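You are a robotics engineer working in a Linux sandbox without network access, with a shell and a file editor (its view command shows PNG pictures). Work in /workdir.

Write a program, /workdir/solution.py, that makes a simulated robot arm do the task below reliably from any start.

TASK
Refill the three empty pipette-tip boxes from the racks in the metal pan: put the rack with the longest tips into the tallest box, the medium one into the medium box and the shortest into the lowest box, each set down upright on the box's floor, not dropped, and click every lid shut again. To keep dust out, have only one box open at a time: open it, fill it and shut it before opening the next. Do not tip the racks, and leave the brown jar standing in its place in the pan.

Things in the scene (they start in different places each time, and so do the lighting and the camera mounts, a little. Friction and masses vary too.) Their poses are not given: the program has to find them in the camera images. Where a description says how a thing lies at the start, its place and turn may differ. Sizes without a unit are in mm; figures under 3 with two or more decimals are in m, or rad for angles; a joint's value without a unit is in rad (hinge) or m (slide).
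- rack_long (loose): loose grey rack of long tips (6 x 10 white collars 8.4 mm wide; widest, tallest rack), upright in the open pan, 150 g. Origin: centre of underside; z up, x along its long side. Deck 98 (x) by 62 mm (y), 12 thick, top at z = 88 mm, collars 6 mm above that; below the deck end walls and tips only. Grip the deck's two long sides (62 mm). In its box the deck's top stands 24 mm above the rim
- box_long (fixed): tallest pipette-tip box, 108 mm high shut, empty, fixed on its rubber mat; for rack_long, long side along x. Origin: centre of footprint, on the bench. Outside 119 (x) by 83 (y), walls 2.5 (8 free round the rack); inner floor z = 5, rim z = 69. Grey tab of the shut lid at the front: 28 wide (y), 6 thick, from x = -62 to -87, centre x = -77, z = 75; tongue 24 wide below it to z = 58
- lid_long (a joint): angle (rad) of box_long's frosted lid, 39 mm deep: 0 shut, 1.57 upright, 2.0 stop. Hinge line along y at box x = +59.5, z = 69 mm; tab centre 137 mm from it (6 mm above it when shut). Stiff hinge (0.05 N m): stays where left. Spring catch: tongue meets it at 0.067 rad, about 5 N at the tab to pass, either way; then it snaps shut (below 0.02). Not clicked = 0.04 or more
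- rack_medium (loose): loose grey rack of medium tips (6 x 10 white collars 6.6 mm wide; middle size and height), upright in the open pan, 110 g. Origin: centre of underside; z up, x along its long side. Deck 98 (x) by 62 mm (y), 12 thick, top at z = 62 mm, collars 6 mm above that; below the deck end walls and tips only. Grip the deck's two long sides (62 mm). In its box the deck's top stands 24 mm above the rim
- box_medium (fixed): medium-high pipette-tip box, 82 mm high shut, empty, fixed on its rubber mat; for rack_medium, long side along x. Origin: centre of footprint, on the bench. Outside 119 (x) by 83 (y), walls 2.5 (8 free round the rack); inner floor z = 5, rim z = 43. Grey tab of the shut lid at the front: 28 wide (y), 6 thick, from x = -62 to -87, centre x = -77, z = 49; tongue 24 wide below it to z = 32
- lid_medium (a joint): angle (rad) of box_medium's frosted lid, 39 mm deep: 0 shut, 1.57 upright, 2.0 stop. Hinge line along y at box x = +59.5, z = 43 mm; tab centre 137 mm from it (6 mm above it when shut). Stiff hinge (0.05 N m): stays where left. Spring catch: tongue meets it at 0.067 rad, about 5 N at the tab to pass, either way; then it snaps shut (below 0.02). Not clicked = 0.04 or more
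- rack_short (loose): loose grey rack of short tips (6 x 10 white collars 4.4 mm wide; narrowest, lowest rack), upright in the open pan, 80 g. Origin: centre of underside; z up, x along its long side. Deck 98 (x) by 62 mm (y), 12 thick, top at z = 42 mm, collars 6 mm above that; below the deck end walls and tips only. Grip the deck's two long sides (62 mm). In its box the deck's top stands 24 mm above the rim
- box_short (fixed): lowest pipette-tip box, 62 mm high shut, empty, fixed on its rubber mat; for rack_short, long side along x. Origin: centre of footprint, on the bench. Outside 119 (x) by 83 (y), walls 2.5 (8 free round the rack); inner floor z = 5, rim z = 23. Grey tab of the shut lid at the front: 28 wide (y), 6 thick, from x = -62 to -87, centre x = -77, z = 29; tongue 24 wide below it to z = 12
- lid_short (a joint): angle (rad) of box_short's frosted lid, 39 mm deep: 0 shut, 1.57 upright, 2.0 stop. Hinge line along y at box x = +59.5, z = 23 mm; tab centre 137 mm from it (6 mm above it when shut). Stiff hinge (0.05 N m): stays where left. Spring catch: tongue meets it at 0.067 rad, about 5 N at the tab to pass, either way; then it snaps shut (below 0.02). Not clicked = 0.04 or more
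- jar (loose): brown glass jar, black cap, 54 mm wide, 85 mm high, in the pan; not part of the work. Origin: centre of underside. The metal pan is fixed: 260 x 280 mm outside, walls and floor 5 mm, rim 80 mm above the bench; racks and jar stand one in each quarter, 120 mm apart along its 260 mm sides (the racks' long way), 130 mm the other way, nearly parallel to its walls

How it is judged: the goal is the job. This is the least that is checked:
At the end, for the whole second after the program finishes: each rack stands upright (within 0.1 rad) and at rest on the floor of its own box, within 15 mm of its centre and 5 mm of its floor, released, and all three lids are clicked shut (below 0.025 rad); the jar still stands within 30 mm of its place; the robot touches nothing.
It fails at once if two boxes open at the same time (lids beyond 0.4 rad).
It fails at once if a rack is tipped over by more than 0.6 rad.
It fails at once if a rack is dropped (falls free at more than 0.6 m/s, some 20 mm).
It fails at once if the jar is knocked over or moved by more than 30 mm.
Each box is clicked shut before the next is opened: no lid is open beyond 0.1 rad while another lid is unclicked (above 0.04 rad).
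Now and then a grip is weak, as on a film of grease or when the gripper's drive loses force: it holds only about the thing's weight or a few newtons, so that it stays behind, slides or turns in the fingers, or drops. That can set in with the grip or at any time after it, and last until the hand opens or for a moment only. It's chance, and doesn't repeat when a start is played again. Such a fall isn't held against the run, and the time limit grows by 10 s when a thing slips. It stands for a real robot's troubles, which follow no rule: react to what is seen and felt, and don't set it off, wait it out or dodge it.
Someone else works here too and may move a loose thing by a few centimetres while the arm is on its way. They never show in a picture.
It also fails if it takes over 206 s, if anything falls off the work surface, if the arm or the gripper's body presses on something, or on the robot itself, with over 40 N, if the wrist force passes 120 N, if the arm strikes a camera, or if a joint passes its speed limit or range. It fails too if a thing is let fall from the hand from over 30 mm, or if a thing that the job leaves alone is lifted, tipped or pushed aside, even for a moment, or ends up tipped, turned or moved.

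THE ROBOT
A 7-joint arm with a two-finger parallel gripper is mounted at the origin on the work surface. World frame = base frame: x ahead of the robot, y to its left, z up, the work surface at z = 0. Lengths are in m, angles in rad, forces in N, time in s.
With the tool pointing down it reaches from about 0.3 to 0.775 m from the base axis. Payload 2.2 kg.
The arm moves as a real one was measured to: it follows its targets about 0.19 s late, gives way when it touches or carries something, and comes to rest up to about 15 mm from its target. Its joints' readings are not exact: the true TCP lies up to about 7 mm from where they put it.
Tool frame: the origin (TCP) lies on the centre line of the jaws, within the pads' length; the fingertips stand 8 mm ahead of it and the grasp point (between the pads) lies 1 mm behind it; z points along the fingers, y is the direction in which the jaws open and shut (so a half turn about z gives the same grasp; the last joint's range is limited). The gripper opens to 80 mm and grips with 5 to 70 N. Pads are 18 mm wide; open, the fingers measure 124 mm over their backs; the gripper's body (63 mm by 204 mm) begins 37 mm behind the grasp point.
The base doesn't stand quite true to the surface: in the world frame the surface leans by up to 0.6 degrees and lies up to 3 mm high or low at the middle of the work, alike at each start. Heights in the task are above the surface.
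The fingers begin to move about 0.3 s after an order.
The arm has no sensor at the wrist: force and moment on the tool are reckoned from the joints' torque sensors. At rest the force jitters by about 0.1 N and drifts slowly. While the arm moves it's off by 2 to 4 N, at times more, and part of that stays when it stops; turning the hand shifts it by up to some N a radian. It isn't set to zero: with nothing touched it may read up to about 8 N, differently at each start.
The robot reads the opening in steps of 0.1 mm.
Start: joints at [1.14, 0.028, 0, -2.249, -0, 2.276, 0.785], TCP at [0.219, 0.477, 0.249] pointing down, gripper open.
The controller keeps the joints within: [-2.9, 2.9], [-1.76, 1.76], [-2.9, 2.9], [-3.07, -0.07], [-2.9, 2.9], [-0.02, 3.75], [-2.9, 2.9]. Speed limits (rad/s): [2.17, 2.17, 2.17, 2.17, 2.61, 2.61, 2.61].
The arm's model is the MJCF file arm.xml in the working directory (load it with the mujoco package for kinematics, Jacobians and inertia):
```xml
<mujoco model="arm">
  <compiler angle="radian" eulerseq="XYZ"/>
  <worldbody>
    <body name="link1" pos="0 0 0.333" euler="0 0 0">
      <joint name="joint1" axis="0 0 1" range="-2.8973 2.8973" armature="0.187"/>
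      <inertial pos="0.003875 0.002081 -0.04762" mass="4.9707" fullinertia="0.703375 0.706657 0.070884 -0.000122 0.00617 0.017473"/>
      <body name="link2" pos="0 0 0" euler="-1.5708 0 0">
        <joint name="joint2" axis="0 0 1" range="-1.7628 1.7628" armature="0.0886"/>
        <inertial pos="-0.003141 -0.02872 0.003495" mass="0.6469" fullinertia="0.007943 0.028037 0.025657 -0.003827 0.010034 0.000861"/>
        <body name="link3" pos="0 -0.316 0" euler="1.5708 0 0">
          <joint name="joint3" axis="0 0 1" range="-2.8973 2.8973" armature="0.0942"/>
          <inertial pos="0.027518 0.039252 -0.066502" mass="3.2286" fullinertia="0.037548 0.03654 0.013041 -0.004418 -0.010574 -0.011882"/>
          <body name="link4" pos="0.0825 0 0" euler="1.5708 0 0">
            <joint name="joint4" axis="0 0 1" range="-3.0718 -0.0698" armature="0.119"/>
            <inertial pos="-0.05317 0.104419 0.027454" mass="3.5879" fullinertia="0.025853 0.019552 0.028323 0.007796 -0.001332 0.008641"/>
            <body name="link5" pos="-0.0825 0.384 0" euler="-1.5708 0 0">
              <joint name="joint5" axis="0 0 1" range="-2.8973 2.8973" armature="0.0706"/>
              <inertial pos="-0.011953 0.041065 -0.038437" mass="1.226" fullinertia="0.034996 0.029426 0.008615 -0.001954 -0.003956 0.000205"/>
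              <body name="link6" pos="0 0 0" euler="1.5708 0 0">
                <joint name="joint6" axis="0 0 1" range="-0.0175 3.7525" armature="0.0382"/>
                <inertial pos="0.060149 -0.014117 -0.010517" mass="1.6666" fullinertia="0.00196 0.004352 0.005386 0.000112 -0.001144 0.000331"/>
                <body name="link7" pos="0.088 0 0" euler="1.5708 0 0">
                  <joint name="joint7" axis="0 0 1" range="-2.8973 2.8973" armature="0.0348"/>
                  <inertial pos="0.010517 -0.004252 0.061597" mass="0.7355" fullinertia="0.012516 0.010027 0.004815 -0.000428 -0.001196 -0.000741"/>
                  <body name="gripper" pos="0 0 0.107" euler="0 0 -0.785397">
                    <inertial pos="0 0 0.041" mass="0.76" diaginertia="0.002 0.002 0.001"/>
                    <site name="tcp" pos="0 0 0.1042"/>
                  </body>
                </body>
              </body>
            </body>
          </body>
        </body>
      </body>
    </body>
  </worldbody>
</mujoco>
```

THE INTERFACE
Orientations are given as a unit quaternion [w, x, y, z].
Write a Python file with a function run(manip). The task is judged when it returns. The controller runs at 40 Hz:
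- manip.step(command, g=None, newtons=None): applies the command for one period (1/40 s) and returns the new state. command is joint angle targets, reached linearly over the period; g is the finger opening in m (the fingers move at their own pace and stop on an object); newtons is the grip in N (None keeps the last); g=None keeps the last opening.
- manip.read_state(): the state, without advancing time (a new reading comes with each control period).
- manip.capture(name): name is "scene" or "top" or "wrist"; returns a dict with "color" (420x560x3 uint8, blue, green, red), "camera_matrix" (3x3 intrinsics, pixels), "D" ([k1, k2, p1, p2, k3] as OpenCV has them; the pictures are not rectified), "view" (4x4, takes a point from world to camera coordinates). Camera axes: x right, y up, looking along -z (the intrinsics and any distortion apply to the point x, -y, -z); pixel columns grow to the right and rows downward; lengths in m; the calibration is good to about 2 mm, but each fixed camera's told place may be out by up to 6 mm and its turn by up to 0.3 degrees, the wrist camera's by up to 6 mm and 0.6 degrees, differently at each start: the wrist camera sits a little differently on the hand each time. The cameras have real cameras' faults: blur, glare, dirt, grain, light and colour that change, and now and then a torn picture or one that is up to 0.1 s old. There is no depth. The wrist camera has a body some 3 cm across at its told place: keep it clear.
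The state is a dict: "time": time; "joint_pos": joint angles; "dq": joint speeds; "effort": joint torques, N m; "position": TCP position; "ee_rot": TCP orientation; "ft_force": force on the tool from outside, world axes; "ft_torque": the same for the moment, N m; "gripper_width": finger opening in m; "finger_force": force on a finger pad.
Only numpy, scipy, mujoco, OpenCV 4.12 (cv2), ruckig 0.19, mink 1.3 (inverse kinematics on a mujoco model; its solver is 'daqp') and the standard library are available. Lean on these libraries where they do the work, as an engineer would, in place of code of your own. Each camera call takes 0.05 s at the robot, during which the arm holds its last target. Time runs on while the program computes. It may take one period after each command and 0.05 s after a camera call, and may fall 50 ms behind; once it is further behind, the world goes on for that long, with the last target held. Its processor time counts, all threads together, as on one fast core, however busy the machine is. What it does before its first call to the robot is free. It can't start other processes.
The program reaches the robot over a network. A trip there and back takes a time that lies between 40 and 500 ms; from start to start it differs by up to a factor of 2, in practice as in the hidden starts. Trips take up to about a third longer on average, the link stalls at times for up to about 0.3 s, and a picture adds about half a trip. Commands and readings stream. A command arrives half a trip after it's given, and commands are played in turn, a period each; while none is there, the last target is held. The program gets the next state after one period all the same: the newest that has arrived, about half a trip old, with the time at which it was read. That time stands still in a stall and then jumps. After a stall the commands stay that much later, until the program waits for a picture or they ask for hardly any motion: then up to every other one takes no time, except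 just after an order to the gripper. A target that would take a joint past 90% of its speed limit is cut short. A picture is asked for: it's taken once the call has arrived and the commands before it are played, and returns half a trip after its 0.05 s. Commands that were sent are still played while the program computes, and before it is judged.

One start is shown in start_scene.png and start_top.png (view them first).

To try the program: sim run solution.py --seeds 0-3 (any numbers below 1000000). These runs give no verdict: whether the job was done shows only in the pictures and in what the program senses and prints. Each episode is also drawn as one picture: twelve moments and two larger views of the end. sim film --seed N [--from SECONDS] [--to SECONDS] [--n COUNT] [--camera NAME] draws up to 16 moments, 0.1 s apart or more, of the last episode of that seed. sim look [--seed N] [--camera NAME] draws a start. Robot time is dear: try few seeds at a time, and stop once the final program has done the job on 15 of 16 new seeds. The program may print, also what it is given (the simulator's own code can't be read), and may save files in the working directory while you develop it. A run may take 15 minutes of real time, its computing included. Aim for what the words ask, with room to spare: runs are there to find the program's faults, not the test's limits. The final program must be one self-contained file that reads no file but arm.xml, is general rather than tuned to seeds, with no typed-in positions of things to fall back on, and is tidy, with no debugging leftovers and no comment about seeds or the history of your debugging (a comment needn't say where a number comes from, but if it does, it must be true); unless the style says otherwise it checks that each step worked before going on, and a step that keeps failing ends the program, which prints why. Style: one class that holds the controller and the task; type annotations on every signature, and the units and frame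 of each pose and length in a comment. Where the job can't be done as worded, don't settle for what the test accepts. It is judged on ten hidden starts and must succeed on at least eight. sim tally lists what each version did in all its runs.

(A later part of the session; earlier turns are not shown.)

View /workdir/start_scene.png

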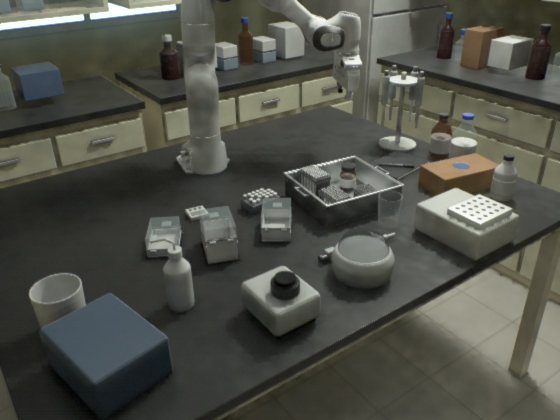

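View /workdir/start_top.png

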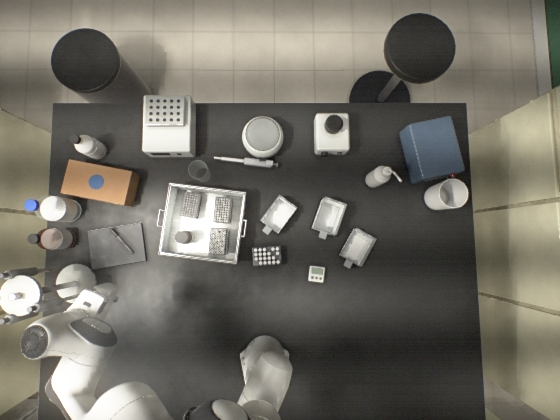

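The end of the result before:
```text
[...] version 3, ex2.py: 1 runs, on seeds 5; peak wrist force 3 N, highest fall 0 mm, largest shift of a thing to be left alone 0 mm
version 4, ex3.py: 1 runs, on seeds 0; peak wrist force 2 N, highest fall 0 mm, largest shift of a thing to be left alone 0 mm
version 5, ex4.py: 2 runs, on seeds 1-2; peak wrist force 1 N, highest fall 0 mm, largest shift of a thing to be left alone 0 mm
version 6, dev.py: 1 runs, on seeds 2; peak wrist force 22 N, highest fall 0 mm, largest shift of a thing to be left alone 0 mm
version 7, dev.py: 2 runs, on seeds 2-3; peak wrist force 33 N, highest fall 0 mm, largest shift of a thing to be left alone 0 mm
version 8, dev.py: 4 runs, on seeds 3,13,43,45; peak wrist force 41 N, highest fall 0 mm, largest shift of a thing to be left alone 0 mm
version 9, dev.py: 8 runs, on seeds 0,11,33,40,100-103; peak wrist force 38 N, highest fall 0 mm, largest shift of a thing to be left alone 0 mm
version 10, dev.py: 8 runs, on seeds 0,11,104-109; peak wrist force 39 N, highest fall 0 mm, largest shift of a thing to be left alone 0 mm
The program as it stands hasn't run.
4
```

```bash
cd /workdir && cat -n solution.py | sed -n '960,$p'; cat runs/36734.txt | cut -c1-170 | sed -n '60,175p'
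```

```text
   960	                    and slid < 0.003 and turned < 0.1):
   961	                return held
   962	            if not self.dropped():
   963	                self.move(pose(z=np.clip(slid, 0, 0.012)) @ hand, speed=0.04)
   964	                self.rest()
   965	        self.let_go()
   966	        self.move(pose(*self.aim) @ pose(z=0.03), above, speed=0.15)
   967	        return None
   968	
   969	    def carry(self, kind: Kind, held: Array) -> bool:
   970	        """Take the rack to just above its box, coming from the side away from the lid. False if it is lost."""
   971	        box, start, seat = self.boxes[kind], pose(*self.aim), self.seat(kind, held)[1]
   972	        height = max(CARRY_HEIGHT + kind.height - held[2, 3], start[2, 3])
   973	        front = box @ pose(x=-0.025) @ inverse(box) @ seat
   974	        return self.move(at_height(start, height), at_height(front, height), pose(z=kind.rim + 0.01) @ seat,
   975	                         speed=0.3, stop=self.dropped)
   976	
   977	    def set_down(self, kind: Kind, held: Array) -> bool:
   978	        """Lower the rack from above its box until it stands on the floor. False if it is lost."""
   979	        for _ in range(TRIES):
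   980	            held = self.in_hand(kind, held)
   981	            if self.dropped():
   982	                return False
   983	            seat = self.seat(kind, held)[1]
   984	            entry, jammed = pose(z=kind.rim + 0.01) @ seat, self.force_over(8)
   985	            if (self.move(entry, pose(z=0.005) @ seat, speed=0.06, stop=lambda: self.dropped() or jammed())
   986	                    and self.settle() and self.move(seat, speed=0.02, stop=self.dropped)):
   987	                self.lean(2.5)
   988	                self.rest()
   989	                return True
   990	            if self.dropped():
   991	                return False
   992	            print(f"{kind.name}: the rack does not go in, trying again")
   993	            self.move(entry, speed=0.1)
   994	        raise RuntimeError(f"the {kind.name} rack jams in its box")
   995	
   996	    def seated(self, kind: Kind) -> bool:
   997	        """Whether the rack was last seen standing on the floor of its box."""
   998	        x, y, z, roll, pitch, _ = coords(inverse(self.boxes[kind]) @ self.racks[kind])
   999	        return bool(np.hypot(x, y) < 0.013 and abs(z - FLOOR - kind.height) < 0.005 and np.hypot(roll, pitch) < 0.07)
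  1000	
  1001	    def fill(self, kind: Kind) -> None:
  1002	        """Move the rack from the pan into its open box."""
  1003	        found = self.find_in_pan(kind) or self.find_lost(kind)
  1004	        for _ in range(TRIES + 1):
  1005	            if not found:
  1006	                raise RuntimeError(f"the {kind.name} rack is not to be found upright")
  1007	            held = self.pick(kind)
  1008	            if held is not None:
  1009	                arrived = self.carry(kind, held) and self.set_down(kind, held)
  1010	                self.racks[kind] = self.hand() @ held
  1011	                self.let_go()
  1012	                if not arrived:
  1013	                    print(f"{kind.name}: the rack slipped out of the fingers")
  1014	                found = arrived and self.measure_rack(kind)
  1015	            else:
  1016	                found = self.measure_rack(kind)
  1017	            found = found or self.find_lost(kind) or self.find_in_pan(kind)
  1018	            if found and self.seated(kind):
  1019	                del self.racks[kind]
  1020	                return
  1021	            print(f"{kind.name}: the rack is not in its box yet, trying again")
  1022	        raise RuntimeError(f"the {kind.name} rack does not get into its box")
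  1023	
  1024	    def refill(self) -> None:
  1025	        self.survey()
  1026	        for kind in KINDS:
  1027	            angle = self.open_lid(kind)
  1028	            self.fill(kind)
  1029	            self.shut_lid(kind, angle)
  1030	            print(f"{kind.name}: box filled and shut at {self.state['time']:.0f} s")
  1031	        self.move(pose(z=0.04) @ pose(*self.aim))
  1032	        self.rest()
  1033	
  1034	
  1035	def run(manip: Any) -> None:
  1036	    cv2.setNumThreads(1)
  1037	    try:
  1038	        Refiller(manip).refill()
  1039	    except RuntimeError as reason:
  1040	        print(f"Stopped: {reason}.")
  73.8 measure_rack medium -> True miss [-2.5 -0.7 -1.6] w 76.0 ff 0 cpu 0.60
  73.8 plan_grip medium -> [593.3 158.   50.6   3.8  -6.   -2.1] miss [-2.5 -0.7 -1.6] w 76.0 ff 0 cpu 0.00
  75.9 settle  -> True miss [-0.3  0.2  0.6] w 76.0 ff 0 cpu 0.10
  76.5 grip  -> True miss [-0.2  0.2  0.7] w 61.6 ff 40 cpu 0.06
  77.9 find_rack medium -> (30 [592.  157.2  86.    4.   -1.6  -2.3])  cpu 0.65
  77.9 in_hand medium -> [ 0.2 -0.7 22.1  1.8  3.8 -0. ] miss [-1.4 -0.1  1.3] w 61.8 ff 30 cpu 0.74
  77.9 pick medium -> [ 0.2 -0.7 22.1  1.8  3.8 -0. ] miss [-1.4 -0.1  1.3] w 61.8 ff 30 cpu 1.66
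  81.0 carry medium -> True miss [-12.6   4.5  31.9] w 61.8 ff 30 cpu 0.30
  82.1 find_rack medium -> (30 [ 547.6 -235.9  125.8   -1.5   -4.7 -458.2])  cpu 0.66
  82.1 in_hand medium -> [ 0.4 -0.6 22.   0.1  1.  -1. ] miss [ 0.6  0.7 -0.7] w 61.8 ff 30 cpu 0.76
  84.0 settle  -> True miss [-0.7  1.3  0.2] w 61.8 ff 30 cpu 0.06
  85.0 set_down medium -> True miss [-1.7  1.6 -2.4] w 61.8 ff 30 cpu 1.02
  87.3 find_rack medium -> (60 [ 545.6 -235.2   72.8    4.8  -10.3 -453.5])  cpu 0.45
  87.3 measure_rack medium -> True miss [0.2 0.6 1.2] w 76.0 ff 0 cpu 0.64
  87.3 tab_hold medium -> [ 0.  0. -6.  0.  0.  0.] miss [0.2 0.6 1.2] w 76.0 ff 0 cpu 0.00
  91.7 settle  -> True miss [-0.6  1.9  0. ] w 48.0 ff 0 cpu 0.06
  92.4 grip  -> True miss [-1.2  0.2  0.1] w 27.8 ff 25 cpu 0.08
  96.0 swing_tab medium -> 0.439 miss [ -0.1   0.7 -16.1] w 48.0 ff 0 cpu 0.94
 100.6 press_lid medium -> True miss [ -0.6   0.9 -14.4] w 0.4 ff 0 cpu 0.47
 100.6 PRINT medium: box filled and shut at 101 s
 103.2 fit_box short -> (0.800 [ 403.2 -332.6   -0.8    0.     0.  -501.7])  cpu 0.08
 103.2 tab_hold short -> [ 0.  0. -6.  0.  0.  0.] miss [-0.4  1.6  0.7] w 0.4 ff 0 cpu 0.00
 106.2 settle  -> True miss [-0.1  1.6  0. ] w 48.0 ff 0 cpu 0.10
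 106.9 grip  -> True miss [-0.3  1.3  0.1] w 27.8 ff 25 cpu 0.07
 111.4 swing_tab short -> 1.676 miss [  0.8   1.3 -21.3] w 48.0 ff 0 cpu 0.86
 115.3 find_jar  -> [476.5 290.7  -2.6   0.    0.  -42.7]  cpu 0.18
 115.3 find_rack short -> (46 [ 607.7  291.4   38.9   34.  -115.7  -35.4])  cpu 1.19
 117.3 find_jar  -> [476.5 290.7  -2.6   0.    0.  -42.7]  cpu 0.21
 117.3 find_rack short -> (56 [ 607.4  291.1   39.2   24.5 -114.5  -39.5])  cpu 0.88
 117.3 find_in_pan short -> False miss [-0.6 -0.5  0.5] w 76.0 ff 0 cpu 2.96
 119.6 find_rack short -> (51 [600.1 286.1  54.3  23.1 -17.6 -32.7])  cpu 1.02
 119.6 find_rack short -> (51 [600.1 286.1  54.3  23.1 -17.7 -32.7])  cpu 1.91
 119.6 find_rack short -> (28 [573.6 270.5 140.  -25.9 -61.5 752.6])  cpu 1.02
 119.6 find_rack short -> (51 [600.1 286.1  54.3  22.9 -17.7 -32.7])  cpu 0.99
 119.6 find_rack short -> (41 [ 590.1  285.8   59.7  -51.6 -192.4  -45.5])  cpu 1.08
 119.6 find_rack short -> (0 [  446.4   256.5   123.5    50.6  -346.5 -1377.1])  cpu 0.34
 119.6 find_rack short -> (51 [600.1 286.1  54.3  23.1 -17.7 -32.7])  cpu 1.47
 119.6 find_rack short -> (40 [ 589.8  285.6   58.8  245.6 -433.4  -93.3])  cpu 1.44
 119.6 find_rack short -> (28 [580.1 282.8 141.2 -59.9 -37.5 744.9])  cpu 1.89
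 119.6 find_rack short -> (37 [590.5 286.   52.9  -2.5 154.5 -37. ])  cpu 0.88
 119.6 find_rack short -> (51 [600.1 286.1  54.3  23.1 -17.6 -32.7])  cpu 1.43
 119.6 find_rack short -> (0 [  456.8   263.    183.5  -349.4   -20.3 -1284.7])  cpu 0.37
 119.6 find_rack short -> (51 [600.1 286.1  54.3  23.2 -17.6 -32.6])  cpu 1.03
 119.6 find_rack short -> (51 [600.1 286.   54.3  23.5 -17.4 -32.6])  cpu 1.01
 119.6 find_rack short -> (0 [  446.4   256.5   142.5  -120.9   329.3 -1588.4])  cpu 0.36
 119.6 find_rack short -> (51 [600.1 286.1  54.3  23.  -17.9 -32.7])  cpu 0.90
 119.6 find_rack short -> (51 [600.1 286.1  54.3  23.5 -18.3 -32.7])  cpu 1.76
 119.6 find_rack short -> (0 [  737.7   307.    193.8   430.   -242.2 -1563.9])  cpu 0.35
 119.6 find_rack short -> (28 [ 601.9  278.6   47.1 -617.5  -96.9 -155.8])  cpu 1.88
 119.6 find_rack short -> (26 [ 582.7  280.3   98.3 -432.3  294.3    2.5])  cpu 1.02
 119.6 find_rack short -> (0 [  452.8   257.9   175.6  -240.3  -431.1 -1452.9])  cpu 0.40
 119.6 find_rack short -> (51 [600.1 286.1  54.3  23.5 -17.9 -32.6])  cpu 1.04
 119.6 find_rack short -> (47 [600.4 286.2  53.7  41.9 -45.5 -31.2])  cpu 1.91
 119.6 find_rack short -> (0 [  450.1   255.4    88.6   307.3   387.7 -1285. ])  cpu 0.38
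 119.6 find_rack short -> (27 [596.9 286.4  46.7 180.7 376.3   4. ])  cpu 0.98
 119.6 find_rack short -> (45 [599.5 285.7  52.2  27.8 138.5 -35.2])  cpu 1.04
 119.6 find_rack short -> (0 [  457.1   256.3   192.9  -400.    290.6 -1450.1])  cpu 0.38
 119.6 find_lost short -> True miss [ 0.   0.1 -0.2] w 76.0 ff 0 cpu 28.47
 129.6 find_rack short -> (60 [599.8 285.4  54.    6.6  -7.  -36.8])  cpu 0.47
 129.6 measure_rack short -> True miss [-1.9 -1.3 -0.9] w 76.0 ff 0 cpu 0.69
 129.6 plan_grip short -> [600.  285.5  34.   36.6  -7.  -36.8] miss [-1.9 -1.3 -0.9] w 76.0 ff 0 cpu 0.06
 131.7 settle  -> True miss [-0.6 -0.3  0.6] w 76.0 ff 0 cpu 0.08
 132.3 grip  -> True miss [-0.2 -0.1  1. ] w 61.8 ff 40 cpu 0.07
 133.7 find_rack short -> (31 [598.8 283.9  66.8   4.3  -5.1 -34.5])  cpu 0.68
 133.7 in_hand short -> [  0.2  -0.2  18.7 -32.2   1.3   2.6] miss [-1.2 -0.7  2.1] w 61.6 ff 40 cpu 0.77
 133.7 pick short -> [  0.2  -0.2  18.7 -32.2   1.3   2.6] miss [-1.2 -0.7  2.1] w 61.6 ff 40 cpu 1.84
 137.7 carry short -> True miss [-12.4   6.1  45.2] w 61.6 ff 40 cpu 0.42
 138.8 find_rack short -> (31 [ 404.1 -331.4   84.6   -2.6   -1.8 -501.6])  cpu 0.64
 138.8 in_hand short -> [  0.3  -0.2  18.8 -32.9  -0.    0.5] miss [ 0.9  1.1 -0.6] w 61.6 ff 40 cpu 0.76
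 140.4 settle  -> True miss [-0.2  1.9  0.5] w 61.6 ff 40 cpu 0.07
 141.4 set_down short -> True miss [-1.   2.6 -0.6] w 61.6 ff 40 cpu 1.03
 144.1 find_rack short -> (60 [ 402.8 -330.3   51.6    6.4   -9.  -501.3])  cpu 0.37
 144.1 measure_rack short -> True miss [0.1 1.2 0.9] w 76.0 ff 0 cpu 0.59
 144.1 tab_hold short -> [ 0.  0. -6.  0.  0.  0.] miss [0.1 1.2 0.9] w 76.0 ff 0 cpu 0.00
 148.5 settle  -> True miss [-0.5  2.2 -0.2] w 48.0 ff 0 cpu 0.07
 149.2 grip  -> True miss [-1.1  1.  -0.1] w 27.8 ff 25 cpu 0.08
 153.2 swing_tab short -> 0.434 miss [  0.4   0.9 -15.8] w 48.0 ff 0 cpu 0.99
 157.8 press_lid short -> True miss [  0.5   1.9 -13.3] w 0.4 ff 0 cpu 0.53
 157.8 PRINT short: box filled and shut at 158 s
```

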